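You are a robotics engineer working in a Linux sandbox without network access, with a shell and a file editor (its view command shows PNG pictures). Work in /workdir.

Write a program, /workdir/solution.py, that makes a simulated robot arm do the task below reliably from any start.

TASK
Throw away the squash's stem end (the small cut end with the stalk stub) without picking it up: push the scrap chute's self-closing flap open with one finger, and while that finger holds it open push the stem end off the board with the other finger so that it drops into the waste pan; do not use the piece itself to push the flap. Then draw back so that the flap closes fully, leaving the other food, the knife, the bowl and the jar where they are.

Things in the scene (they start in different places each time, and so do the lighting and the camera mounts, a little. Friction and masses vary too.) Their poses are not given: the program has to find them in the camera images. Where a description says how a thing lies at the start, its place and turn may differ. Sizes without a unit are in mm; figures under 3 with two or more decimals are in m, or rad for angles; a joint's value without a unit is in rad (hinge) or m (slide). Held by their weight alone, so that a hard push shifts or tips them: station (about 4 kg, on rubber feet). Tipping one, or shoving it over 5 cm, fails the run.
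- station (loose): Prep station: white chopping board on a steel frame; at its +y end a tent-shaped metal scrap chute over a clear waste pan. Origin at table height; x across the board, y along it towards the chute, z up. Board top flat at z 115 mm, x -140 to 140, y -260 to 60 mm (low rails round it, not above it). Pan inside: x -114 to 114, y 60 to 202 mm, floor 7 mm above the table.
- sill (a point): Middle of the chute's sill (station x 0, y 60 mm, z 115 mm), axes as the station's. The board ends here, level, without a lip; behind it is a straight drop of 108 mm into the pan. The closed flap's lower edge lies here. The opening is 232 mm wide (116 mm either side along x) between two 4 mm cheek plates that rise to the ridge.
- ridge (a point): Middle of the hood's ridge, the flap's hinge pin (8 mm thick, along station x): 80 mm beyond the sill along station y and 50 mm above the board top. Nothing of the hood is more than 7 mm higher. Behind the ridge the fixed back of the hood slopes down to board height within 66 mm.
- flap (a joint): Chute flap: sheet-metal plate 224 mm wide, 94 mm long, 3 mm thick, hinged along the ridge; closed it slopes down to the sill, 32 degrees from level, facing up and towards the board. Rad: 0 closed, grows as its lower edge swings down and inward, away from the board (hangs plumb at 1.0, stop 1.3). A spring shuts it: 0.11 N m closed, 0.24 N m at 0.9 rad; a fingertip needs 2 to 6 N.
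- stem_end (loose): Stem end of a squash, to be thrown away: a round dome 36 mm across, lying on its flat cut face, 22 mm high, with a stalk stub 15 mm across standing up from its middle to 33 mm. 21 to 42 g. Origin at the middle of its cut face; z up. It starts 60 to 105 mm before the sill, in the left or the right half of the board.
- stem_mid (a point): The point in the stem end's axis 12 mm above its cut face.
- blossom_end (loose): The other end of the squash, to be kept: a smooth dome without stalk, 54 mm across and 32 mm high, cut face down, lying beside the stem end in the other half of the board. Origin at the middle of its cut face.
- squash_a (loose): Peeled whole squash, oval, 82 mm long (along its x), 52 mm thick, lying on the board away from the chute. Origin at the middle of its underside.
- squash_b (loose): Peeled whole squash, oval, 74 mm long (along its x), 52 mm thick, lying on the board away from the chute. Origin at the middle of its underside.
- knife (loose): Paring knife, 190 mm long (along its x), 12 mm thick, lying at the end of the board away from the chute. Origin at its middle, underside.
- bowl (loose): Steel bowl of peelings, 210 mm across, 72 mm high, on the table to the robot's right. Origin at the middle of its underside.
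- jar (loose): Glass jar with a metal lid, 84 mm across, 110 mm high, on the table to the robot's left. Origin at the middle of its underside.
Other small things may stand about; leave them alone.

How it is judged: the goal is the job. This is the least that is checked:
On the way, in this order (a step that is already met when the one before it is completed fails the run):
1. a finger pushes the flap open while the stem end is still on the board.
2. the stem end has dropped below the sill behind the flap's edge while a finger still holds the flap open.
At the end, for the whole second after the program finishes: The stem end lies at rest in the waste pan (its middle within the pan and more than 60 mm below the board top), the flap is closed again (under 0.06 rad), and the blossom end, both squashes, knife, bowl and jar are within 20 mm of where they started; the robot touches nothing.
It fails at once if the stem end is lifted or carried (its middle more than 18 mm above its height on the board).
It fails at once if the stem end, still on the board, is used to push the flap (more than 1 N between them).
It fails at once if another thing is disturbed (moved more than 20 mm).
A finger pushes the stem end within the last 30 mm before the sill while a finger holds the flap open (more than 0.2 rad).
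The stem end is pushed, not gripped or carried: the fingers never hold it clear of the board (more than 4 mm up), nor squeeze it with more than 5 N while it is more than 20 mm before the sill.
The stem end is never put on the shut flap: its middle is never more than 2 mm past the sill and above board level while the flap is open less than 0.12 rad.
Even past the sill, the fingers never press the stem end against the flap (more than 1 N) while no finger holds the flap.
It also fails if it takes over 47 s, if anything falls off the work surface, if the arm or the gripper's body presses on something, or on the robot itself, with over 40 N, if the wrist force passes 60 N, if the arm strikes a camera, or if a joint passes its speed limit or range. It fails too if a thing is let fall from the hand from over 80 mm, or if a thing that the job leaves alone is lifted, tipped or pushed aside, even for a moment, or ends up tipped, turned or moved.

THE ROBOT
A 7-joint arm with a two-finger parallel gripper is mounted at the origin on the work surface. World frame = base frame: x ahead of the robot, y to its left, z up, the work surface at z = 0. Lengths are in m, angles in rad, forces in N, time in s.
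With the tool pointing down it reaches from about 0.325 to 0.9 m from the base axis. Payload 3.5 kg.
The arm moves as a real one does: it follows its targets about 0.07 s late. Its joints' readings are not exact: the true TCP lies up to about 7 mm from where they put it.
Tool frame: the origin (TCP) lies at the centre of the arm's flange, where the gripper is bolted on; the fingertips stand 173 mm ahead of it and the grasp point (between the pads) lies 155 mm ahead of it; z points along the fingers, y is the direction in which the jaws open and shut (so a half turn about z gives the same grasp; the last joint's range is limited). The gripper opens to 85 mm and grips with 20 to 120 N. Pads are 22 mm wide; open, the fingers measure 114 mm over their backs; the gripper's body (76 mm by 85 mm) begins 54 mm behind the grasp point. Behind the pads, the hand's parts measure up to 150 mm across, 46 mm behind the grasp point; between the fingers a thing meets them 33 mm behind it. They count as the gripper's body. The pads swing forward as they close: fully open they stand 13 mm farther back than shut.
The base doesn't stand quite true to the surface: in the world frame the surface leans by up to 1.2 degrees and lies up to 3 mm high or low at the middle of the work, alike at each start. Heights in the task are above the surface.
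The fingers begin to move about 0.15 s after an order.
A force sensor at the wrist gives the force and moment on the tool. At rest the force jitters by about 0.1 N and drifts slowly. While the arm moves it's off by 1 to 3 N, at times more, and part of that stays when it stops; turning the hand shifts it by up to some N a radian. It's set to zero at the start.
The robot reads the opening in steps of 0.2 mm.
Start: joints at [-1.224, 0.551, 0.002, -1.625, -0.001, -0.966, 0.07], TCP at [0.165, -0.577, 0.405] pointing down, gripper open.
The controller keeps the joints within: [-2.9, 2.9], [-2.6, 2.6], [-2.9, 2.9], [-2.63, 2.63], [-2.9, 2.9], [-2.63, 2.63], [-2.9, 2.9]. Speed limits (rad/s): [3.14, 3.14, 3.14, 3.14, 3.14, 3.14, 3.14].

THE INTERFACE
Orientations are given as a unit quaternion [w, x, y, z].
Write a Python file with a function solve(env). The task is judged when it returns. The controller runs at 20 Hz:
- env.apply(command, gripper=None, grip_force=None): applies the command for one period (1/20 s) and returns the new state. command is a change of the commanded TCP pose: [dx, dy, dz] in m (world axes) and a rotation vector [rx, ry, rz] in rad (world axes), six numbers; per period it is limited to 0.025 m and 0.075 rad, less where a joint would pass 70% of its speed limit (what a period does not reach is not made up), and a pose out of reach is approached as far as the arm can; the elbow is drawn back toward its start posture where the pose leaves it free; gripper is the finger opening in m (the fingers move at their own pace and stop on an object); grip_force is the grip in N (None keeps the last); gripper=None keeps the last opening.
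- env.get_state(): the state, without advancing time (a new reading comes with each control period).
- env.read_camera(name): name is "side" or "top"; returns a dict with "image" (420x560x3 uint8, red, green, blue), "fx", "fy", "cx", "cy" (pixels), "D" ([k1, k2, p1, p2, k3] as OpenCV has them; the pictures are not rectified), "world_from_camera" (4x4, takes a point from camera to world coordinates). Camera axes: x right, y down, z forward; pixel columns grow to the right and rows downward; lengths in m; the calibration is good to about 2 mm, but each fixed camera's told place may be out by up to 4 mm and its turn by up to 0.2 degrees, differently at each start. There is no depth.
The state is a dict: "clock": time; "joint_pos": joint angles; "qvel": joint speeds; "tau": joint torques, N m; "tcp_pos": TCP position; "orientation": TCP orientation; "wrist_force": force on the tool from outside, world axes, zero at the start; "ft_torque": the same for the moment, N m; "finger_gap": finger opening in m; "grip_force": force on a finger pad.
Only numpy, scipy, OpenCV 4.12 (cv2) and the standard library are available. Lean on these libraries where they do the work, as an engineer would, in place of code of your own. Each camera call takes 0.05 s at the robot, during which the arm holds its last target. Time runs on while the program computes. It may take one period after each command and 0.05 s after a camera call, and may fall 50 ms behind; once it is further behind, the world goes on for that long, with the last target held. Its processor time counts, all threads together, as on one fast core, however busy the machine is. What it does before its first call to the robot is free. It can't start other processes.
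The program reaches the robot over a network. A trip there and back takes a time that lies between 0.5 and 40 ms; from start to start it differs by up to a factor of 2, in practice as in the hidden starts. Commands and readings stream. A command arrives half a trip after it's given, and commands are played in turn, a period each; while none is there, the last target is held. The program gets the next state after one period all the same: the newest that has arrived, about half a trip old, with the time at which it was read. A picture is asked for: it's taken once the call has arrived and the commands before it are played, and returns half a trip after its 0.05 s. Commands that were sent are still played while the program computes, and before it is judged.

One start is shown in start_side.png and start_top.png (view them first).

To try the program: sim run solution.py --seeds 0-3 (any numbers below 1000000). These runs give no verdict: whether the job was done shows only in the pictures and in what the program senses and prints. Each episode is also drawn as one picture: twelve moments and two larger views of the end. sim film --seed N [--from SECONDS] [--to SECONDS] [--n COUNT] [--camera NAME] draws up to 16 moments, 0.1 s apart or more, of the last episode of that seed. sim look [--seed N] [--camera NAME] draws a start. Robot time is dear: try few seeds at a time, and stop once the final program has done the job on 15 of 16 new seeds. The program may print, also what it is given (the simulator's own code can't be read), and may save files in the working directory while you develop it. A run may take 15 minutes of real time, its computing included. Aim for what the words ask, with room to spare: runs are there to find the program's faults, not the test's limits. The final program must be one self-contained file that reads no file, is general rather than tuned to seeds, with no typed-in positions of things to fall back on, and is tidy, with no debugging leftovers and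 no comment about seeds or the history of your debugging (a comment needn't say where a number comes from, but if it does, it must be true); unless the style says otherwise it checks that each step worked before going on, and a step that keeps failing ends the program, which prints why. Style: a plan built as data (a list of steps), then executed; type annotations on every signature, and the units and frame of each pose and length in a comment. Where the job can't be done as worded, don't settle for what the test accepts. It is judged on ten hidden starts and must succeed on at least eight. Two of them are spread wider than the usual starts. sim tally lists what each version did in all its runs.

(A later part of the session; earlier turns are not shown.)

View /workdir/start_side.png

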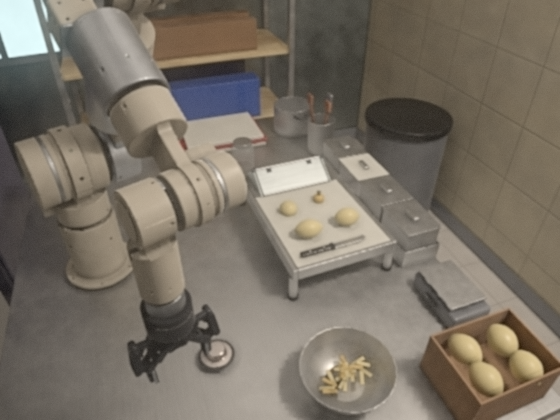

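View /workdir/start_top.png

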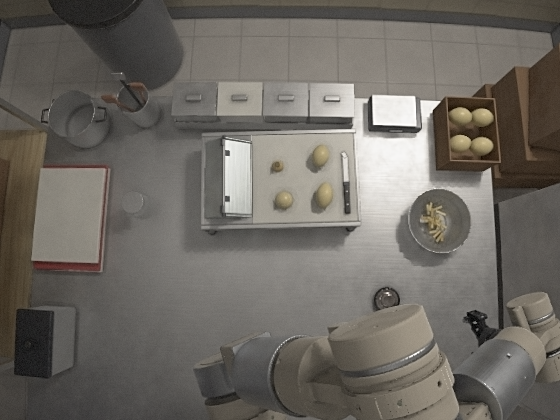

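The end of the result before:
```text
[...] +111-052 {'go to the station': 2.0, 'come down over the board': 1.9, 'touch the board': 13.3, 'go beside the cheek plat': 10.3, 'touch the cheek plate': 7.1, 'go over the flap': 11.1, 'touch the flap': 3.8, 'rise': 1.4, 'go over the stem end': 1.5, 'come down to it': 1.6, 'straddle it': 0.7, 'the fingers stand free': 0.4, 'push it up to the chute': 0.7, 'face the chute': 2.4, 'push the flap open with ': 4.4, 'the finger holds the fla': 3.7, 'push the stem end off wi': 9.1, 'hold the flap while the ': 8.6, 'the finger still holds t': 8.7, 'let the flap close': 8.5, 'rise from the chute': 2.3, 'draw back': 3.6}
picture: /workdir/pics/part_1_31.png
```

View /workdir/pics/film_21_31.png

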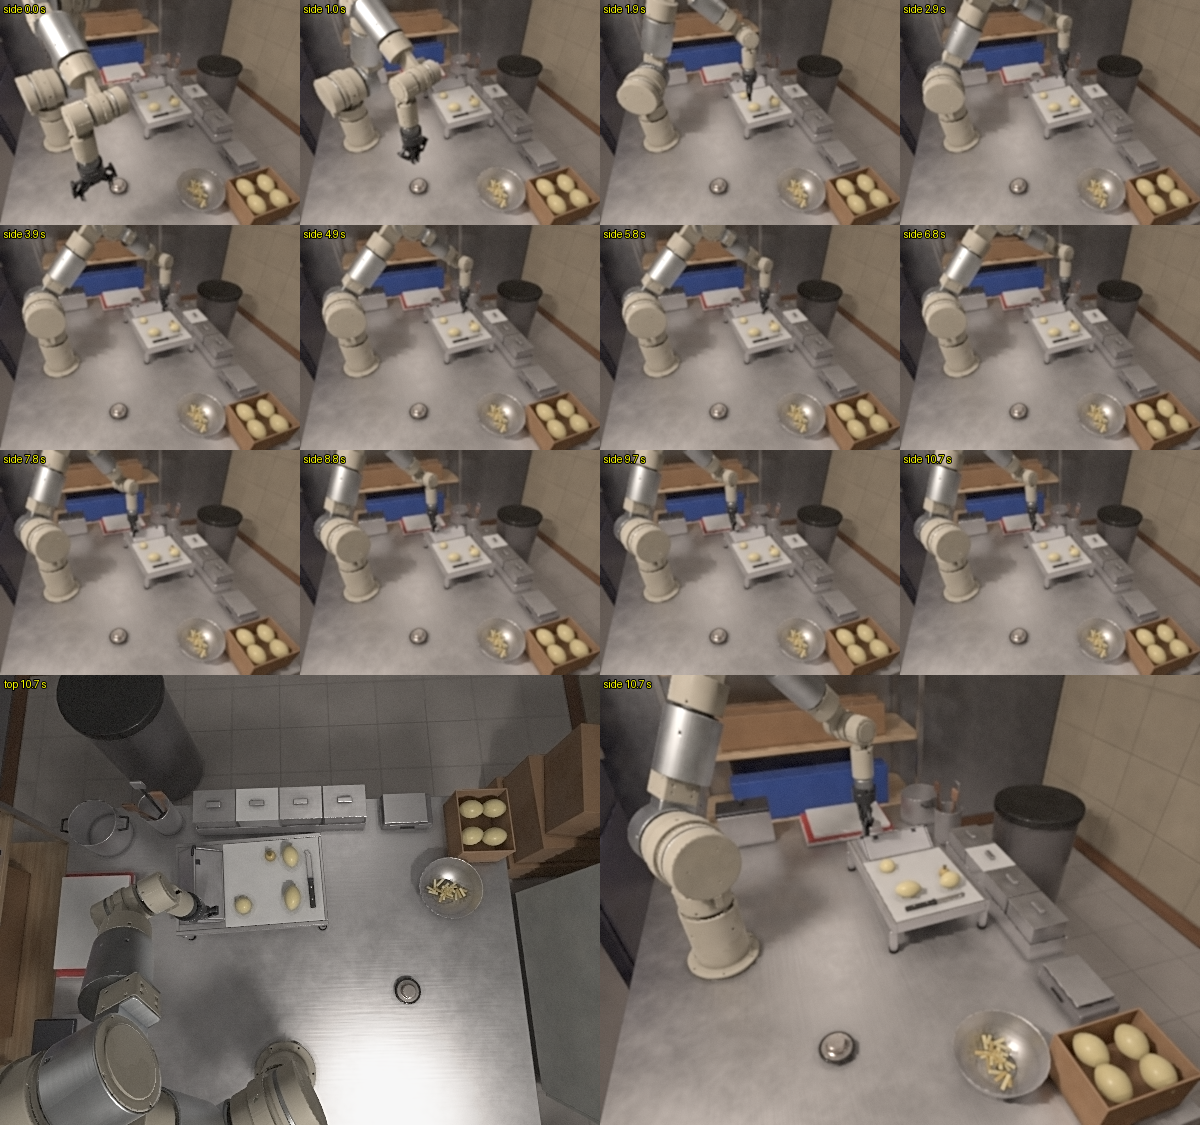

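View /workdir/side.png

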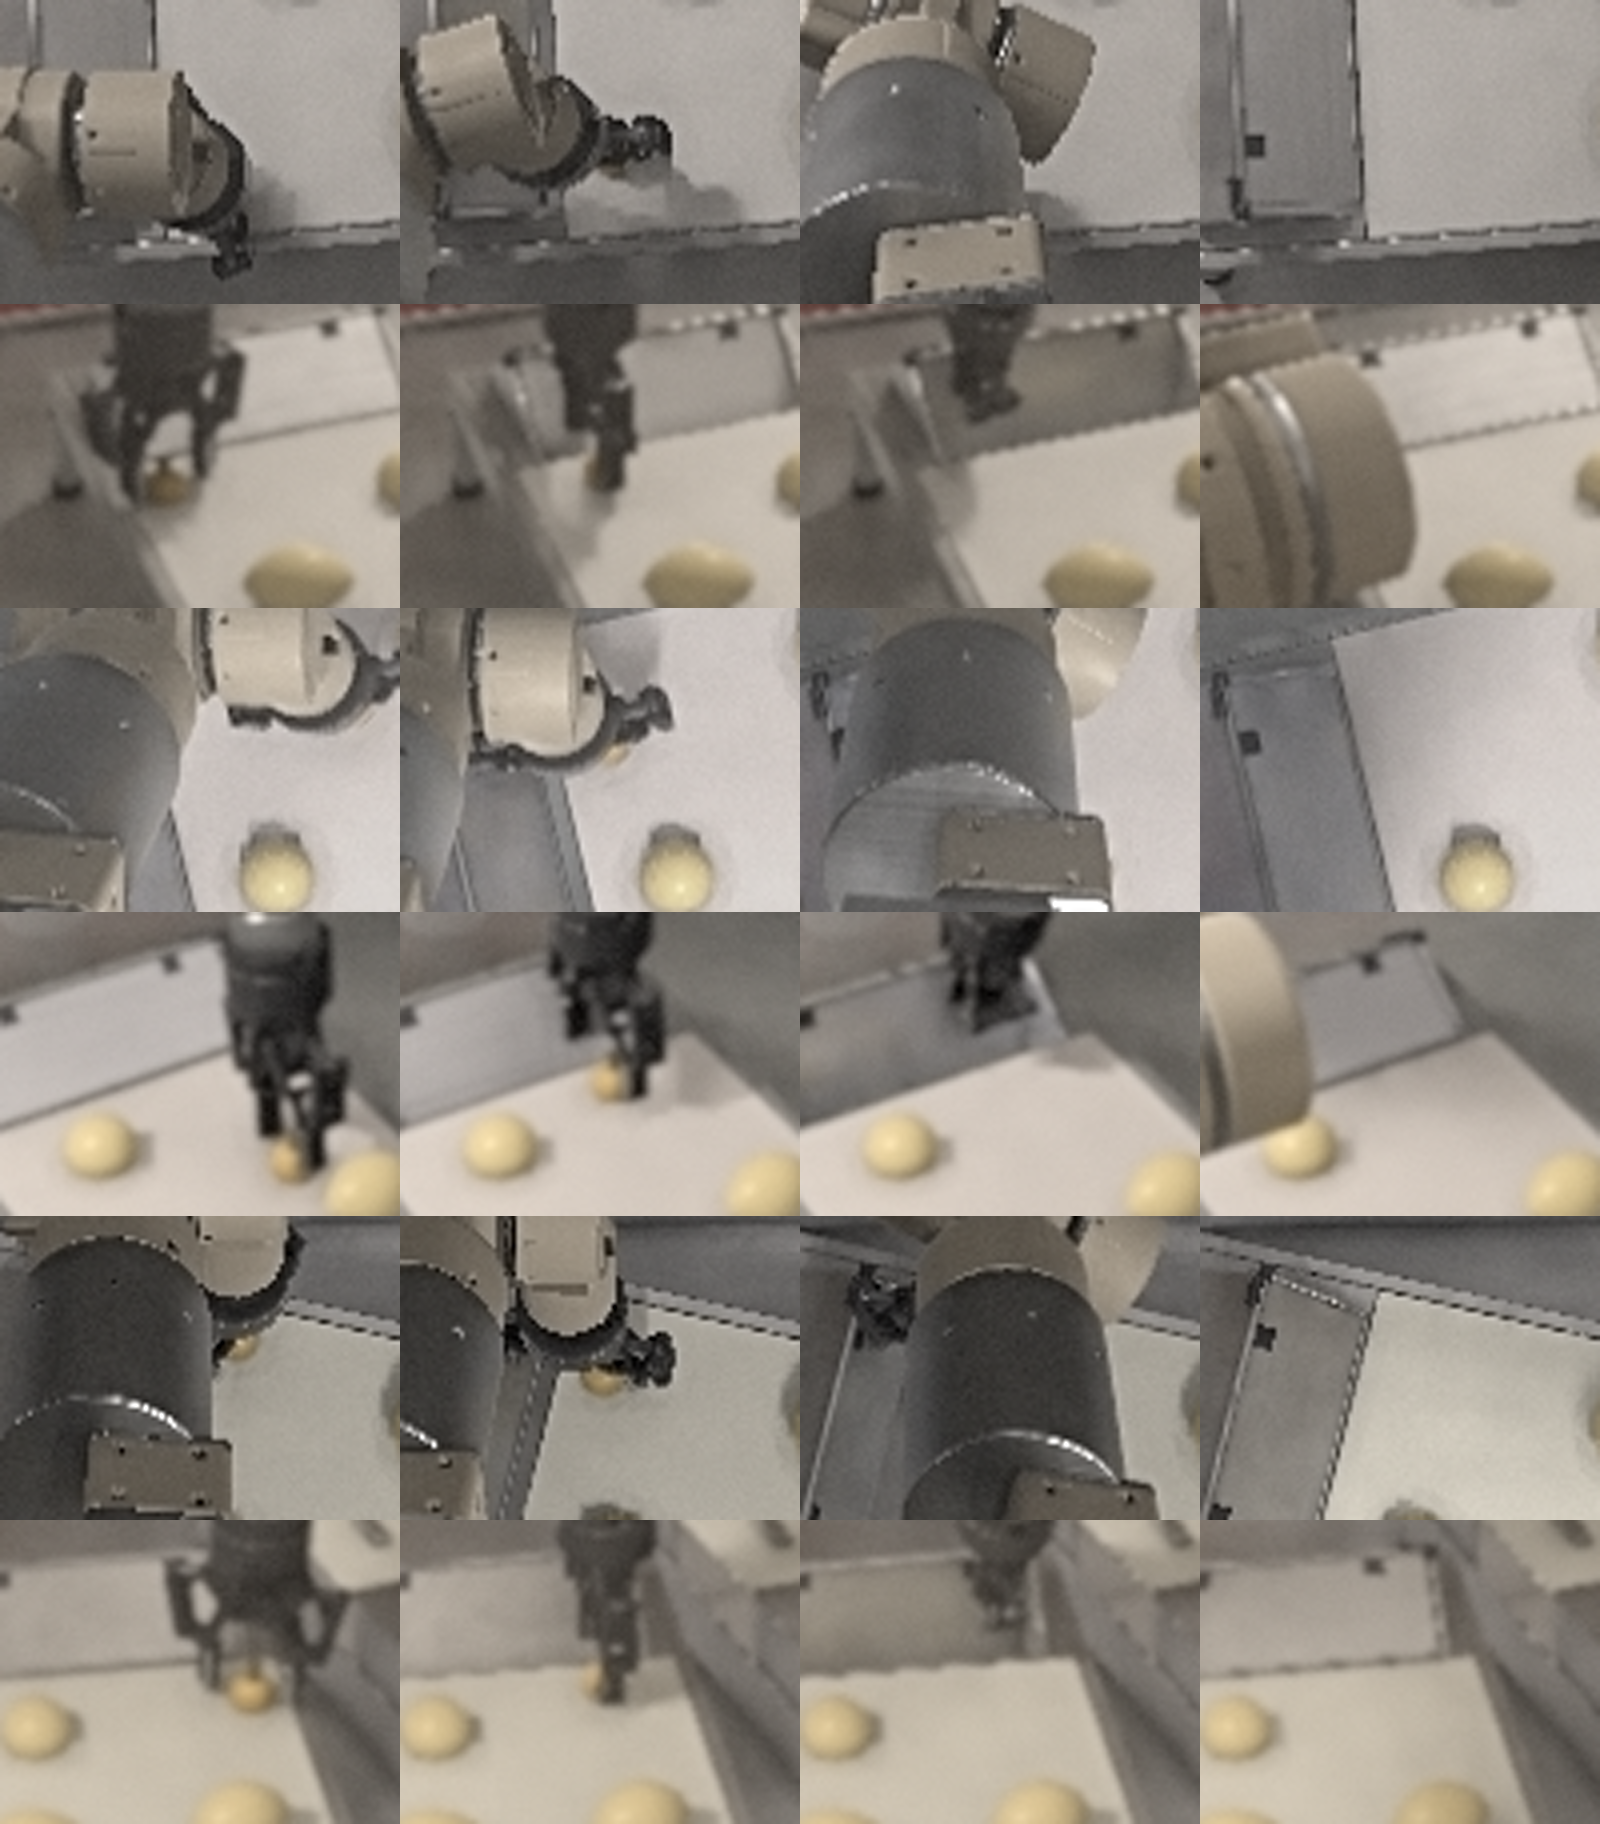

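```bash
cd /workdir; cat > ed3.py <<'E'
s=open('solution.py').read()
def between(a,b,new):
    global s
    i=s.index(a);j=s.index(b,i);s=s[:i]+new+s[j:]
def rep(a,b):
    global s
    assert a in s,a
    s=s.replace(a,b)
between('    def fly(','    def go(','''    def fly(self, position: Array, turn: Rotation, gap: float) -> None:
        """Move straight to a tool pose (m, world) with an opening of gap (m), within the speed limits."""
        start, start_turn = self.target
        swing = (turn * start_turn.inv()).as_rotvec()
        cruise = max(np.linalg.norm(position - start) / TOP_SPEED, np.linalg.norm(swing) / TOP_TURN_RATE, RAMP)
        self.hand = None
        for share in ease(cruise + RAMP):
            self.send(start + share * (position - start), Rotation.from_rotvec(share * swing) * start_turn, gap)

''')
between('def ease(','# ---------------------------------------------------------------- steps','''def ease(seconds: float) -> Array:
    """Share of a move done after each period, for a trapezoid speed profile."""
    times = np.arange(PERIOD / 2, seconds, PERIOD)
    speeds = np.minimum(np.minimum(times, times[::-1]), RAMP)
    return np.cumsum(speeds) / speeds.sum()


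''')
rep('PERIOD = 0.05  # s\n','''PERIOD = 0.05  # s
TOP_SPEED, TOP_TURN_RATE = 0.42, 1.2  # m/s, rad/s; the controller drops what exceeds 0.5 and 1.5
RAMP = 0.3  # s to speed up or slow down
''')
between('class Approach','@dataclass(frozen=True)\nclass Move','''class Travel:
    """Cross free air to a hand pose over the station."""
    name: str
    hand: Hand

    def run(self, arm: Arm, scene: Scene) -> None:
        arm.fly(*arm.in_world(self.hand), self.hand.gap)
        arm.go(self.hand)
        arm.rest(2)
        try:
            check_arrived(arm)
        except StepFailed:
            arm.settle()
            check_arrived(arm)


@dataclass(frozen=True)
class GoHome:
    """Cross free air back to the start pose, which leaves the station in full view."""
    name: str

    def run(self, arm: Arm, scene: Scene) -> None:
        arm.fly(*arm.home, MAX_GAP)
        arm.rest(3)


''')
rep('Union[Approach,','Union[Travel,')
rep('    axis: int  # the sill axis along which the frame is corrected\n','    axis: int  # the sill axis along which the frame is corrected\n    speed: float = 0.014  # m/s\n')
rep('speed, travel, threshold = 0.012, 0.036, 1.2  # m/s, m, N','travel, threshold = 0.036, 1.2  # m, N')
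rep('travel, speed * PERIOD','travel, self.speed * PERIOD')
rep('Hand(spot_x, spot_y, 0.014)','Hand(spot_x, spot_y, 0.012)')
between('        Approach("go to the station"','    ]\n','''        Travel("go to the station", replace(over_board, z=0.100)),
        Move("come down over the board", (over_board,), 0.8, settle=True),
        Touch("touch the board", (0, 0, -1), (0, 0, 1), 0.0, axis=2, speed=0.007),
        Move("rise from the board", (above(over_board),), 0.5),
        Travel("go to the side of the chute", above(by_cheek)),
        Move("come down beside the cheek plate", (by_cheek,), 0.6, settle=True),
        Touch("touch the cheek plate", (-side, 0, 0), (side, 0, 0), CHEEK_OUTER_X + PAD_HALF_WIDTH, axis=0),
        Move("rise from the cheek plate", (above(by_cheek),), 0.5),
        Travel("go over the flap", above(over_flap)),
        Move("come down over the flap", (over_flap,), 0.4, settle=True),
        Touch("touch the flap", (0, 0, -1), (0, -sin, cos), FLAP_THICKNESS / 2 + PAD_THICKNESS * sin, axis=1),
        Move("rise from the flap", (above(over_flap),), 0.4),
''')
rep('Move("go over the stem end", (above(entry),), 0.9 + abs(heading))','Travel("go over the stem end", above(entry))')
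rep('0.3 + 2.0 * abs(heading)','0.3 + 1.7 * abs(heading)')
rep('''        Move("face the chute", (replace(waiting, heading=heading), waiting), 0.3 + 1.7 * abs(heading)),
''','''        Move("ease off the piece", (replace(waiting, heading=heading),), 0.15),
        Move("face the chute", (waiting,), RAMP + abs(heading) / TOP_TURN_RATE),
''')
rep('0.7 + distance / 0.06','0.4 + distance / 0.06')
rep('sweep, 4.0)','sweep, 3.6)')
rep('GoHome("draw back", 2.2)','GoHome("draw back")')
rep('''            if arm.hand is not None and arm.hand.z < TRAVEL_Z:
                with suppress(StepFailed):
                    arm.follow((above(arm.hand),), 1.5)
''','''            withdraw(arm)
''')
rep('def solve(','''def withdraw(arm: Arm) -> None:
    """After a failure near the station, pull the fingers up and clear of the hinge."""
    if arm.hand is not None and arm.hand.z < TRAVEL_Z:
        up = np.array([0, -np.tan(arm.hand.tilt), 1]) * (TRAVEL_Z - arm.hand.z)  # m, sill frame
        with suppress(StepFailed):
            arm.follow((shifted(arm.hand, up),), 1.5)


def solve(''')
open('solution.py','w').write(s)
E
grep -q "class Travel" solution.py || python3 ed3.py
sed -i 's/(Approach,/(Travel,/' devtail.py
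cat solution.py devtail.py > dev.py; for s in 31 41 27; do sim run dev.py --seeds $s | grep -v '^1 run'; done
cat > sv.py <<'E'
from solution import *
import pickle,glob
for f in sorted(glob.glob('data/r*.pkl')):
    D=pickle.load(open(f,'rb'))
    if len(D['pics'])<4:continue
    lane=np.clip(D['stem'][0],-.078,.078);o=[]
    for p in D['pics'][1:3]:
        v=plan_view(p[2],D['sill']@level_frame(0,0,.01,0),(-.14,.14,-.12,0),.001)
        y=yellowness(v);c=round(lane*1e3)+140
        w=y[84-20:84+14,c-20:c+21];o+=[round(float(np.percentile(w,95)),2),round(float((w>.08).mean()),2)]
    seam=(-.1,.1,-.01,.04)
    b,a=(plan_view(log_grey(dict(s,image=s['image'].astype(np.float32))),D['sill'],seam,.001).mean(1) for s in(D['shot'],D['pics'][3][1]))
    print(f,o,'seam',np.ptp(a-b).round(3))
E
python3 sv.py
```

```text
seed 31: ran (36.95 s, 0.14 s of it while the program computed)
  peaks (forces smoothed over 0.04 s; joint_speed as a share of its limit): {'wrist_N': 8.67, 'joint_speed': 0.36}
  printed:
    Done: the stem end went down the chute and the flap is shut.
    id +085-157 corr [-3.3 -6.7  2.2] F [0.2, 3.8, 8.0, 1.6] moved [0.  0.2 0.1] qmax [1.2 0.8 0.4 2.  0.4 1.1 0.5]
seed 31 drawn, picture: /workdir/pics/film_25_31.png
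seed 41: ran (34.85 s, 0.13 s of it while the program computed)
  peaks (forces smoothed over 0.04 s; joint_speed as a share of its limit): {'wrist_N': 8.48, 'joint_speed': 0.38}
  printed:
    Done: the stem end went down the chute and the flap is shut.
    id +117-147 corr [ 1.  -5.4  1.5] F [0.1, 3.0, 7.0, 0.4] moved [0.1 0.1 0.1] qmax [1.2 0.8 0.3 2.1 0.4 1.1 0.4]
seed 41 drawn, picture: /workdir/pics/film_26_41.png
seed 27: ran (33.4 s, 0.13 s of it while the program computed)
  peaks (forces smoothed over 0.04 s; joint_speed as a share of its limit): {'wrist_N': 8.77, 'joint_speed': 0.29}
  printed:
    Done: the stem end went down the chute and the flap is shut.
    id -118-077 corr [-5.2 -1.7 -1.4] F [0.1, 3.0, 7.1, 0.6] moved [0.2 0.2 0.1] qmax [1.2 0.7 0.3 2.1 0.4 1.  0.6]
seed 27 drawn, picture: /workdir/pics/film_27_27.png
data/r+053-146.pkl [0.29, 0.6, 0.0, 0.0] seam 0.03
data/r+085-157.pkl [0.23, 0.67, 0.0, 0.0] seam 0.017
data/r+111-052.pkl [0.17, 0.42, 0.0, 0.0] seam 0.101
data/r+117-147.pkl [0.2, 0.69, 0.0, 0.0] seam 0.009
data/r-033-105.pkl [0.24, 0.58, 0.01, 0.0] seam 0.037
data/r-097-086.pkl [0.25, 0.61, 0.01, 0.0] seam 0.052
data/r-111-046.pkl [0.15, 0.33, 0.0, 0.0] seam 0.212
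data/r-118-077.pkl [0.16, 0.31, 0.0, 0.0] seam 0.012
```

```bash
cd /workdir; cat > sv2.py <<'E'
from solution import *
import pickle,glob
R=[]
for k in('-111-046','+111-052','-033-105','-097-086'):
    D=pickle.load(open(f'data/r{k}.pkl','rb'))
    V=[plan_view(dict(s,image=s['image'].astype(np.float32)),D['sill'],(-.15,.15,-.04,.11),.0006)[::-1,:,::-1] for s in(D['shot'],D['pics'][3][1],D['pics'][1][1])]
    R.append(np.hstack(V))
cv2.imwrite('top.png',np.vstack(R).clip(0,255).astype(np.uint8))
E
python3 sv2.py; python3 pl.py +085-157 | grep -E "push the stem|nudge|lower" | cut -c1-85
```

View /workdir/top.png

```text
Traceback (most recent call last):
  File "/workdir/pl.py", line 4, in <module>
    i0=[l[0] for l in L].index('straddle the stem end')
ValueError: 'straddle the stem end' is not in list
```

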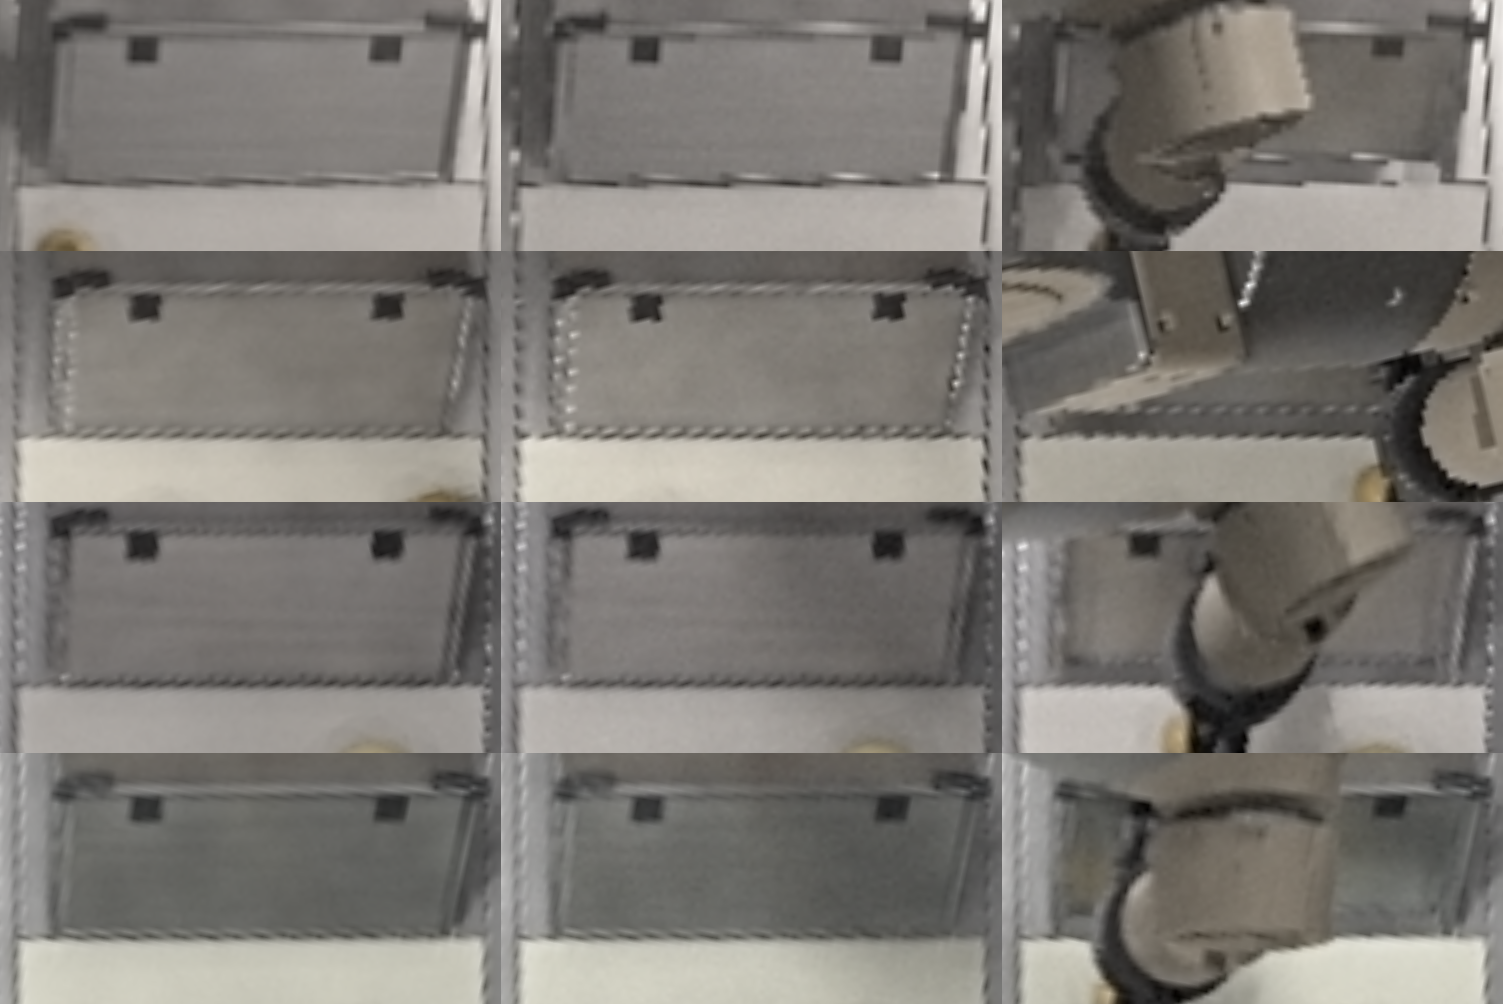

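```bash
cd /workdir; cat > ed4.py <<'E'
s=open('solution.py').read()
def rep(a,b):
    global s
    assert a in s,a
    s=s.replace(a,b)
rep('if np.ptp(after - before) > 0.10:','if np.ptp(ndimage.gaussian_filter1d(after - before, 2.5)) > 0.08:')
rep('def check_board_cleared','''def yellow_before_sill(arm: Arm, scene: Scene) -> float:
    """Share of the piece's waiting place that the side camera sees as yellow."""
    strip = (-BOARD_HALF_WIDTH, BOARD_HALF_WIDTH, WAIT_Y - 0.020, WAIT_Y + 0.014)  # m, sill frame
    view = plan_view(take_shot(arm.env, "side"), scene.sill @ level_frame(0, 0, 0.010, 0), strip, 0.001)
    in_lane = np.abs(np.linspace(*strip[:2], view.shape[1]) - arm.hand.x) < 0.022
    return float(np.mean(yellowness(view)[:, in_lane] > FAINT_YELLOW))


def check_piece_waiting(arm: Arm, scene: Scene) -> None:
    if yellow_before_sill(arm, scene) < 0.03:  # the rear finger can hide most of it
        raise StepFailed("the stem end is not between the fingers")


def check_piece_dropped(arm: Arm, scene: Scene) -> None:
    if yellow_before_sill(arm, scene) > 0.5:
        raise StepFailed("the stem end still lies before the sill")


def check_board_cleared''')
rep('cell, faint = 0.001, 0.05  # m; the least yellowness of food, in glare','cell = 0.001  # m')
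rep('yellow > faint +','yellow > FAINT_YELLOW +')
rep('BLOSSOM_RADIUS = 0.027\n','BLOSSOM_RADIUS = 0.027\nFAINT_YELLOW = 0.05  # log colour ratio that food exceeds even in glare\n')
rep('''        Move("push the flap open with''','''        Check("the stem end lies before the sill", check_piece_waiting),
        Move("push the flap open with''')
rep('''        Move("let the flap close"''','''        Check("the stem end has left the board", check_piece_dropped),
        Move("let the flap close"''')
rep('''    view = plan_view(shot, sill @ level_frame(0, 0, height, 0), (corner[0], -corner[0], corner[1], RIDGE_Y / 2), cell)
''','''    area = (corner[0], -corner[0], corner[1], RIDGE_Y / 2)
    view = plan_view(shot, sill @ level_frame(0, 0, height, 0), area, cell)
''')
rep('''def find_food(shot: Shot, sill: Array, height: float = 0.005) -> list[Piece]:
    """The food on board and flap, smallest first, outlined at z = height (m) of sill (4x4, world)."""
    cell = 0.001  # m
''','''def find_food(shot: Shot, sill: Array) -> list[Piece]:
    """The food on board and flap, smallest first. sill: 4x4, m, world."""
    cell, height = 0.001, 0.005  # m; outlines are taken to lie at this height above the board
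''')
rep('''    side = min((-1, 1), key=lambda sign: abs(np.hypot(*scene.sill[:2] @ (sign * CHEEK_OUTER_X, 0, 0, 1)) - EASY_REACH))
''','''    reach = {sign: np.linalg.norm(scene.sill[:2] @ (sign * CHEEK_OUTER_X, 0, 0, 1)) for sign in (-1, 1)}  # m
    side = min(reach, key=lambda sign: abs(reach[sign] - EASY_REACH))
''')
open('solution.py','w').write(s)
E
grep -q yellow_before_sill solution.py || python3 ed4.py
sed -i 's/np.ptp(a-b)/np.ptp(ndimage.gaussian_filter1d(a-b,2.5))/' sv.py; python3 sv.py; sed -n '20,60p;185,600p' solution.py; sim run solution.py --seeds 100-103
```

```text
data/r+053-146.pkl [0.29, 0.6, 0.0, 0.0] seam 0.027
data/r+085-157.pkl [0.23, 0.67, 0.0, 0.0] seam 0.012
data/r+111-052.pkl [0.17, 0.42, 0.0, 0.0] seam 0.05
data/r+117-147.pkl [0.2, 0.69, 0.0, 0.0] seam 0.006
data/r-033-105.pkl [0.24, 0.58, 0.01, 0.0] seam 0.029
data/r-097-086.pkl [0.25, 0.61, 0.01, 0.0] seam 0.044
data/r-111-046.pkl [0.15, 0.33, 0.0, 0.0] seam 0.112
data/r-118-077.pkl [0.16, 0.31, 0.0, 0.0] seam 0.005

Array = np.ndarray
Shot = dict[str, Any]  # a picture with its calibration, as env.read_camera gives it
Area = tuple[float, float, float, float]  # x from, x to, y from, y to; m

# The station; m, sill frame unless noted.
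BOARD_HEIGHT = 0.115  # above the table
BOARD_HALF_WIDTH = 0.140
BOARD_LENGTH = 0.320
RIDGE_Y, RIDGE_Z = 0.080, 0.050
CHEEK_OUTER_X = 0.120
FLAP_THICKNESS = 0.003
FLAP_SLOPE = float(np.arctan2(RIDGE_Z, RIDGE_Y))  # rad from level, closed

# The food; sizes in m.
STEM_RADIUS = 0.018
BLOSSOM_RADIUS = 0.027
FAINT_YELLOW = 0.05  # log colour ratio that food exceeds even in glare

# The gripper; sizes in m.
MAX_GAP = 0.085
TIP_REACH_SHUT = 0.173  # flange to fingertips, along tool z
LINK_LENGTH, LINK_OFFSET = 0.0575, 0.0057  # the link on which a pad swings; its sideways offset shut
PAD_THICKNESS, PAD_HALF_WIDTH = 0.008, 0.011
GRIP_FORCE = 20.0  # N

# The push; m, sill frame.
TRAVEL_Z = 0.075  # fingertip height that clears the food and the hood
PUSH_Z = 0.0045  # fingertip height while pushing
LANE_MAX_X = 0.078  # the piece crosses the sill no farther than this from its middle
WAIT_Y = -0.036  # where the piece waits while the flap is opened
STRADDLE_GAP = 0.054
STRADDLE_ROOM = 0.006  # between the rear pad and the piece on the way down
KNUCKLE_ROOM = 0.032  # what an upright finger needs between its pad's face and a squash

# The arm.
PERIOD = 0.05  # s
TOP_SPEED, TOP_TURN_RATE = 0.42, 1.2  # m/s, rad/s; the controller drops what exceeds 0.5 and 1.5
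RAMP = 0.3  # s to speed up or slow down
EASY_REACH = 0.56  # m from the base axis, well inside both limits of reach
FORCE_LIMIT = 25.0  # N at the wrist; more than this stops a move
    sill: Array  # 4x4, world, as the camera places it
    stem: Piece
    kept: list[Piece]


def survey(env: Any) -> Scene:
    """Find the station and the food; the chute is at the end nearer to the stem end."""
    shot = take_shot(env, "top", 3)
    grey = log_grey(shot)
    for rough in search_board(grey):
        middle = refine_board(grey, refine_board(grey, rough))
        for turn in (0.0, np.pi):
            sill = middle @ level_frame(0, 0, 0, turn) @ level_frame(0, BOARD_LENGTH / 2, 0, 0)
            food = [piece for piece in find_food(shot, sill) if piece.centre[1] < -STEM_RADIUS]
            if len(food) >= 4 and sum(map(is_stem_end, food)) == 1 and food[0].centre[1] > food[-1].centre[1]:
                return Scene(shot, sill, food[0], food[1:])
    raise StepFailed("found no board with a stem end and three larger pieces on it")


# ---------------------------------------------------------------- moving

@dataclass(frozen=True)
class Hand:
    """A pose of the hand in the sill frame, told by its rear (pushing) fingertip."""
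    x: float  # m; x, y is the point `lead` ahead of the rear pad's face
    y: float  # m
    z: float  # m, the rear fingertip's lowest edge
    gap: float = 0.0  # m between the pads
    tilt: float = 0.0  # rad, wrist leaning back from the chute
    heading: float = 0.0  # rad about z, from sill y to the direction rear finger -> front finger
    lead: float = 0.0  # m

    def flange(self) -> tuple[Array, Rotation]:
        """The tool's position (m) and orientation, sill frame."""
        heading = Rotation.from_euler("z", self.heading)
        turn = heading * Rotation.from_euler("x", np.pi + self.tilt)
        swing = np.sqrt(LINK_LENGTH ** 2 - (np.array([0, self.gap / 2]) - LINK_OFFSET) ** 2)
        reach = TIP_REACH_SHUT - swing[0] + swing[1]
        tip = np.array([self.x, self.y, self.z + PAD_THICKNESS * max(np.sin(self.tilt), 0)])
        return tip - heading.apply([0, self.lead, 0]) - turn.apply([0, self.gap / 2, reach]), turn


class Arm:
    """Drives the hand through poses given in the sill frame."""

    def __init__(self, env: Any, sill: Array) -> None:
        self.env = env
        self.state = env.get_state()
        self.origin = sill[:3, 3].copy()  # m, world; the touches correct it
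        self.axes = Rotation.from_matrix(sill[:3, :3])  # world from sill
        self.home = self.target = self.measured()  # tool poses; m, world
        self.hand: Optional[Hand] = None  # the last pose commanded, once at the station
        self.force_zero = np.zeros(3)  # N, world

    def measured(self) -> tuple[Array, Rotation]:
        """The tool's position (m) and orientation as read, world frame."""
        return np.array(self.state["tcp_pos"]), Rotation.from_quat(np.roll(self.state["orientation"], -1))

    def force(self) -> Array:
        """Force on the tool since it last settled; N, sill frame."""
        return self.axes.inv().apply(self.state["wrist_force"] - self.force_zero)

    def in_world(self, hand: Hand) -> tuple[Array, Rotation]:
        """The tool's position (m) and orientation for a hand pose, world frame."""
        position, turn = hand.flange()
        return self.origin + self.axes.apply(position), self.axes * turn

    def send(self, position: Array, turn: Rotation, gap: Optional[float]) -> None:
        """Command a tool pose (m, world) and an opening (m) for one period."""
        before = np.linalg.norm(self.force())
        change = np.r_[position - self.target[0], (turn * self.target[1].inv()).as_rotvec()]
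        self.state = self.env.apply(change, gripper=gap, grip_force=GRIP_FORCE)
        self.target = position, turn
        after = np.linalg.norm(self.force())
        if after > FORCE_LIMIT >= before:
            raise StepFailed(f"the hand met something with {after:.0f} N")

    def rest(self, periods: int) -> Array:
        """Hold still; returns the mean force meanwhile (N, sill frame)."""
        forces = []
        for _ in range(periods):
            self.send(*self.target, None)
            forces.append(self.force())
        return np.mean(forces, axis=0)

    def settle(self) -> None:
        """In free air: trim away the arm's standing error and zero the force."""
        self.rest(3)
        forces = []
        for _ in range(6):
            position, turn = self.measured()
            error = np.r_[self.target[0] - position, (self.target[1] * turn.inv()).as_rotvec()]
            self.state = self.env.apply(0.25 * error)
            forces.append(self.state["wrist_force"])
        self.force_zero = np.mean(forces, axis=0)

    def fly(self, position: Array, turn: Rotation, gap: float) -> None:
        """Move straight to a tool pose (m, world) with an opening of gap (m), within the speed limits."""
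        start, start_turn = self.target
        swing = (turn * start_turn.inv()).as_rotvec()
        cruise = max(np.linalg.norm(position - start) / TOP_SPEED, np.linalg.norm(swing) / TOP_TURN_RATE, RAMP)
        self.hand = None
        for share in ease(cruise + RAMP):
            self.send(start + share * (position - start), Rotation.from_rotvec(share * swing) * start_turn, gap)

    def go(self, hand: Hand, gap: Optional[float] = None) -> None:
        """Command a hand pose, and an opening (m) if given, for one period."""
        self.hand = hand
        self.send(*self.in_world(hand), gap)

    def follow(self, path: tuple[Hand, ...], seconds: float) -> None:
        """Pass through poses without stopping. The jaws answer late, so they are ordered early."""
        knots = np.array([astuple(hand) for hand in (self.hand, *path)])
        times = np.linspace(0, 1, len(knots))
        poses = [Hand(*(np.interp(share, times, column) for column in knots.T)) for share in ease(seconds)]
        for index, hand in enumerate(poses):
            self.go(hand, poses[min(index + 2, len(poses) - 1)].gap)


def ease(seconds: float) -> Array:
    """Share of a move done after each period, for a trapezoid speed profile."""
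    times = np.arange(PERIOD / 2, seconds, PERIOD)
    speeds = np.minimum(np.minimum(times, times[::-1]), RAMP)
    return np.cumsum(speeds) / speeds.sum()


# ---------------------------------------------------------------- steps

@dataclass(frozen=True)
class Travel:
    """Cross free air to a hand pose over the station."""
    name: str
    hand: Hand

    def run(self, arm: Arm, scene: Scene) -> None:
        arm.fly(*arm.in_world(self.hand), self.hand.gap)
        arm.go(self.hand)
        arm.rest(2)
        try:
            check_arrived(arm)
        except StepFailed:
            arm.settle()
            check_arrived(arm)


@dataclass(frozen=True)
class GoHome:
    """Cross free air back to the start pose, which leaves the station in full view."""
    name: str

    def run(self, arm: Arm, scene: Scene) -> None:
        arm.fly(*arm.home, MAX_GAP)
        arm.rest(3)


@dataclass(frozen=True)
class Move:
    """Pass through hand poses and stop at the last."""
    name: str
    path: tuple[Hand, ...]
    seconds: float
    settle: bool = False  # only where the hand ends up touching nothing

    def run(self, arm: Arm, scene: Scene) -> None:
        arm.follow(self.path, self.seconds)
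        if self.settle:
            arm.settle()
        else:
            arm.rest(3)
        check_arrived(arm)


@dataclass(frozen=True)
class Touch:
    """Feel for a face of the station and shift the sill frame so that the face lies where felt."""
    name: str
    direction: tuple[float, float, float]  # of the approach; unit vector, sill frame
    normal: tuple[float, float, float]  # of the face; unit vector, sill frame
    level: float  # m: normal . (hand's x, y, z) at contact
    axis: int  # the sill axis along which the frame is corrected
    speed: float = 0.014  # m/s

    def run(self, arm: Arm, scene: Scene) -> None:
        start = arm.hand
        for _ in range(2):
            contact = self.feel(arm)
            arm.follow((start,), 0.4)
            if contact is not None:
                error = (np.dot(self.normal, contact) - self.level) / self.normal[self.axis]  # m
                if abs(error) < 0.020:
                    shift = error * np.eye(3)[self.axis]
                    arm.origin += arm.axes.apply(shift)
                    arm.hand = shifted(start, -shift)
                    return
            arm.settle()
        raise StepFailed("did not feel it where the camera saw it")

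    def feel(self, arm: Arm) -> Optional[Array]:
        """Creep on until the force steps up and stays; returns where (m, sill frame)."""
        travel, threshold = 0.036, 1.2  # m, N
        start, direction = arm.hand, np.array(self.direction)
        resistance = [0.0] * 4
        for distance in np.arange(0, travel, self.speed * PERIOD):
            arm.go(shifted(start, distance * direction))
            free = np.median(resistance[-10:])
            resistance.append(-arm.force() @ direction)
            if resistance[-1] > free + threshold:
                lag = arm.axes.inv().apply(arm.measured()[0] - arm.target[0])
                if -arm.rest(2) @ direction > free + threshold:
                    return np.array([arm.hand.x, arm.hand.y, arm.hand.z]) + lag
        return None


@dataclass(frozen=True)
class Check:
    """Make sure of something before going on; one bad reading is not final."""
    name: str
    test: Callable[[Arm, Scene], None]

    def run(self, arm: Arm, scene: Scene) -> None:
        retry(lambda: self.test(arm, scene))


Step = Union[Travel, GoHome, Move, Touch, Check]


def retry(action: Callable[[], Any], tries: int = 3) -> Any:
    """Return the action's result; if it keeps failing, pass its last failure on."""
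    for _ in range(tries - 1):
        with suppress(StepFailed):
            return action()
    return action()


def shifted(hand: Hand, shift: Array) -> Hand:
    """The same hand pose moved by shift (m, sill frame)."""
    return replace(hand, x=hand.x + shift[0], y=hand.y + shift[1], z=hand.z + shift[2])


def check_arrived(arm: Arm) -> None:
    miss = np.linalg.norm(arm.measured()[0] - arm.target[0])  # m
    if miss > 0.006:
        raise StepFailed(f"the hand stopped {miss * 1000:.0f} mm from its target")
    if abs(arm.state["finger_gap"] - arm.hand.gap) > 0.005:
        raise StepFailed(f"the jaws stopped at {arm.state['finger_gap'] * 1000:.0f} mm")


def check_hand_free(arm: Arm, scene: Scene) -> None:
    force = np.linalg.norm(arm.rest(2))
    if force > 4.0:
        raise StepFailed(f"a finger came down on something ({force:.1f} N)")


def check_flap_held(arm: Arm, scene: Scene) -> None:
    force = np.linalg.norm(arm.rest(3)[1:])
    if force < 1.0:
        raise StepFailed(f"the flap's spring is not pressing on the finger ({force:.1f} N)")


def yellow_before_sill(arm: Arm, scene: Scene) -> float:
    """Share of the piece's waiting place that the side camera sees as yellow."""
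    strip = (-BOARD_HALF_WIDTH, BOARD_HALF_WIDTH, WAIT_Y - 0.020, WAIT_Y + 0.014)  # m, sill frame
    view = plan_view(take_shot(arm.env, "side"), scene.sill @ level_frame(0, 0, 0.010, 0), strip, 0.001)
    in_lane = np.abs(np.linspace(*strip[:2], view.shape[1]) - arm.hand.x) < 0.022
    return float(np.mean(yellowness(view)[:, in_lane] > FAINT_YELLOW))


def check_piece_waiting(arm: Arm, scene: Scene) -> None:
    if yellow_before_sill(arm, scene) < 0.03:  # the rear finger can hide most of it
        raise StepFailed("the stem end is not between the fingers")


def check_piece_dropped(arm: Arm, scene: Scene) -> None:
    if yellow_before_sill(arm, scene) > 0.5:
        raise StepFailed("the stem end still lies before the sill")


def check_board_cleared(arm: Arm, scene: Scene) -> None:
    """The stem end is on neither board nor flap, and the other food is where it was."""
    food = find_food(take_shot(arm.env, "top"), scene.sill)
    if any(map(is_stem_end, food)):
        raise StepFailed("the stem end is still in sight")
    for kept in scene.kept:
        if not any(np.linalg.norm(piece.centre - kept.centre) < 0.005 for piece in food):
            raise StepFailed("a piece that was to be kept has moved")


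def check_flap_shut(arm: Arm, scene: Scene) -> None:
    """The seam between sill and flap looks as it did at the start."""
    seam = (-0.100, 0.100, -0.010, 0.040)  # m, sill frame
    before, after = (plan_view(log_grey(shot), scene.sill, seam, 0.001).mean(axis=1)
                     for shot in (scene.shot, take_shot(arm.env, "top")))
    if np.ptp(ndimage.gaussian_filter1d(after - before, 2.5)) > 0.08:
        raise StepFailed("the flap's edge is not back at the sill")


# ---------------------------------------------------------------- the plan

def touch_steps(scene: Scene, lane: float) -> list[Step]:
    """Place the station by touch with shut jaws, near x = lane (m, sill frame) where possible."""
    outlines = np.vstack([piece.outline for piece in (scene.stem, *scene.kept)])
    spot_y = -0.028  # m, sill frame
    room = {x: np.linalg.norm(outlines - (x, spot_y), axis=1).min() for x in np.linspace(-0.11, 0.11, 45)}
    spot_x = max(room, key=lambda x: (min(room[x], 0.036), -abs(x - lane)))
    over_board = Hand(spot_x, spot_y, 0.012)
    reach = {sign: np.linalg.norm(scene.sill[:2] @ (sign * CHEEK_OUTER_X, 0, 0, 1)) for sign in (-1, 1)}  # m
    side = min(reach, key=lambda sign: abs(reach[sign] - EASY_REACH))
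    by_cheek = Hand(side * (CHEEK_OUTER_X + PAD_HALF_WIDTH + 0.018), 0.042, 0.016)
    over_flap = Hand(lane, 0.030, 0.039)
    sin, cos = np.sin(FLAP_SLOPE), np.cos(FLAP_SLOPE)
    return [
        Travel("go to the station", replace(over_board, z=0.100)),
        Move("come down over the board", (over_board,), 0.8, settle=True),
        Touch("touch the board", (0, 0, -1), (0, 0, 1), 0.0, axis=2, speed=0.007),
        Move("rise from the board", (above(over_board),), 0.5),
        Travel("go to the side of the chute", above(by_cheek)),
        Move("come down beside the cheek plate", (by_cheek,), 0.6, settle=True),
        Touch("touch the cheek plate", (-side, 0, 0), (side, 0, 0), CHEEK_OUTER_X + PAD_HALF_WIDTH, axis=0),
        Move("rise from the cheek plate", (above(by_cheek),), 0.5),
        Travel("go over the flap", above(over_flap)),
        Move("come down over the flap", (over_flap,), 0.4, settle=True),
        Touch("touch the flap", (0, 0, -1), (0, -sin, cos), FLAP_THICKNESS / 2 + PAD_THICKNESS * sin, axis=1),
        Move("rise from the flap", (above(over_flap),), 0.4),
    ]


def above(hand: Hand) -> Hand:
    """The same hand pose at travelling height."""
    return replace(hand, z=TRAVEL_Z)


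def fetch_steps(scene: Scene, waiting: Hand) -> list[Step]:
    """Straddle the stem end and push it straight to the x, y of waiting (m, sill frame)."""
    way = (waiting.x, waiting.y) - scene.stem.centre  # m, sill frame
    distance = float(np.linalg.norm(way))
    along, heading = np.append(way / distance, 0), float(np.arctan2(-way[0], way[1]))
    behind = Hand(*scene.stem.centre, PUSH_Z, STRADDLE_GAP, heading=heading, lead=STEM_RADIUS + STRADDLE_ROOM)
    arrived = replace(waiting, heading=heading, lead=STEM_RADIUS)

    entry, make_room = behind, []
    pad = scene.stem.centre - behind.lead * along[:2]  # m, sill frame
    if min(np.linalg.norm(piece.outline - pad, axis=1).min() for piece in scene.kept) < KNUCKLE_ROOM:
        # Raised and leaning forward, the rear knuckle clears the squash. The pad backs off
        # before it is lowered, or it would jam on the dome.
        entry = replace(behind, z=0.014, tilt=np.radians(-9), lead=STEM_RADIUS + 0.003)
        nudged = shifted(entry, 0.030 * along)
        lowered = shifted(behind, 0.023 * along)
        make_room = [Move("nudge it away from the squash", (nudged,), 1.1),
                     Move("lower the rear finger", (replace(lowered, z=entry.z, tilt=entry.tilt), lowered), 1.2)]
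    return [
        Travel("go over the stem end", above(entry)),
        Move("come down to it", (replace(entry, z=entry.z + 0.040),), 0.5, settle=True),
        Move("straddle it", (entry,), 1.0),
        Check("the fingers stand free", check_hand_free),
        *make_room,
        Move("push it up to the chute", (arrived,), 0.4 + distance / 0.06),
        Move("ease off the piece", (replace(waiting, heading=heading),), 0.15),
        Move("face the chute", (waiting,), RAMP + abs(heading) / TOP_TURN_RATE),
    ]


def chute_steps(waiting: Hand) -> list[Step]:
    """From waiting (m, sill frame): open the flap, push the piece off, let the flap close."""
    # Rear fingertip y (m), jaw gap (m), tilt (degrees). As the rear finger advances, the jaws
    # narrow and the wrist leans back, which keeps the front knuckle clear of the hinge while
    # the front fingertip opens the flap ever wider.
    sweep = tuple(Hand(waiting.x, tip_y, PUSH_Z, gap, np.radians(tilt)) for tip_y, gap, tilt in (
        (-0.045, 0.084, 3), (-0.031, 0.080, 7), (-0.018, 0.075, 11), (-0.004, 0.064, 14),
        (0.010, 0.052, 17), (0.026, 0.038, 21), (0.042, 0.024, 25)))
    released = replace(sweep[-1], y=0.015, z=0.030)
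    return [
        Check("the stem end lies before the sill", check_piece_waiting),
        Move("push the flap open with the front finger", (replace(waiting, gap=MAX_GAP),), 1.2),
        Check("the finger holds the flap", check_flap_held),
        Move("push the stem end off with the rear finger", sweep, 3.6),
        Move("hold the flap while the piece drops", sweep[-1:], 0.4),
        Check("the finger still holds the flap", check_flap_held),
        Check("the stem end has left the board", check_piece_dropped),
        Move("let the flap close", (replace(released, z=0.010), released), 1.5),
        Move("rise from the chute", (replace(released, z=0.110),), 0.7),
    ]


def build_plan(scene: Scene) -> list[Step]:
    """The whole job as a list of steps. Hand poses are in m and rad, sill frame."""
    x, y = scene.stem.centre
    lane = float(np.clip(x, -LANE_MAX_X, LANE_MAX_X))
    waiting = Hand(lane, max(WAIT_Y, y + 0.004), PUSH_Z, STRADDLE_GAP, lead=STEM_RADIUS + 0.003)
    return [
        *touch_steps(scene, lane),
        *fetch_steps(scene, waiting),
        *chute_steps(waiting),
        GoHome("draw back"),
        Check("the stem end is gone and the rest in place", check_board_cleared),
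        Check("the flap is shut", check_flap_shut),
    ]


def withdraw(arm: Arm) -> None:
    """After a failure near the station, pull the fingers up and clear of the hinge."""
    if arm.hand is not None and arm.hand.z < TRAVEL_Z:
        up = np.array([0, -np.tan(arm.hand.tilt), 1]) * (TRAVEL_Z - arm.hand.z)  # m, sill frame
        with suppress(StepFailed):
            arm.follow((shifted(arm.hand, up),), 1.5)


def solve(env: Any) -> None:
    """Look, plan, then run the steps in order, stopping at the first that fails."""
    try:
        scene = retry(lambda: survey(env))
    except StepFailed as failure:
        print(f"Stopped before moving: {failure}.")
        return
    arm = Arm(env, scene.sill)
    for step in build_plan(scene):
        try:
seed 100: ran (31.68 s, 0.12 s of it while the program computed)
  peaks (forces smoothed over 0.04 s; joint_speed as a share of its limit): {'wrist_N': 8.34, 'joint_speed': 0.25}
  printed:
    Done: the stem end went down the chute and the flap is shut.
seed 101: ran (33.04 s, 0.16 s of it while the program computed)
  peaks (forces smoothed over 0.04 s; joint_speed as a share of its limit): {'wrist_N': 9.69, 'joint_speed': 0.25}
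  printed:
    Done: the stem end went down the chute and the flap is shut.
seed 102: ran (32.71 s, 0.13 s of it while the program computed)
  peaks (forces smoothed over 0.04 s; joint_speed as a share of its limit): {'wrist_N': 10.62, 'joint_speed': 0.38}
  printed:
    Done: the stem end went down the chute and the flap is shut.
seed 103: ran (33.22 s, 0.14 s of it while the program computed)
  peaks (forces smoothed over 0.04 s; joint_speed as a share of its limit): {'wrist_N': 9.16, 'joint_speed': 0.27}
  printed:
    Done: the stem end went down the chute and the flap is shut.
seed 100 drawn, picture: /workdir/pics/film_31_100.png
seed 101 drawn, picture: /workdir/pics/film_31_101.png
seed 102 drawn, picture: /workdir/pics/film_31_102.png
seed 103 drawn, picture: /workdir/pics/film_31_103.png
4 run
```

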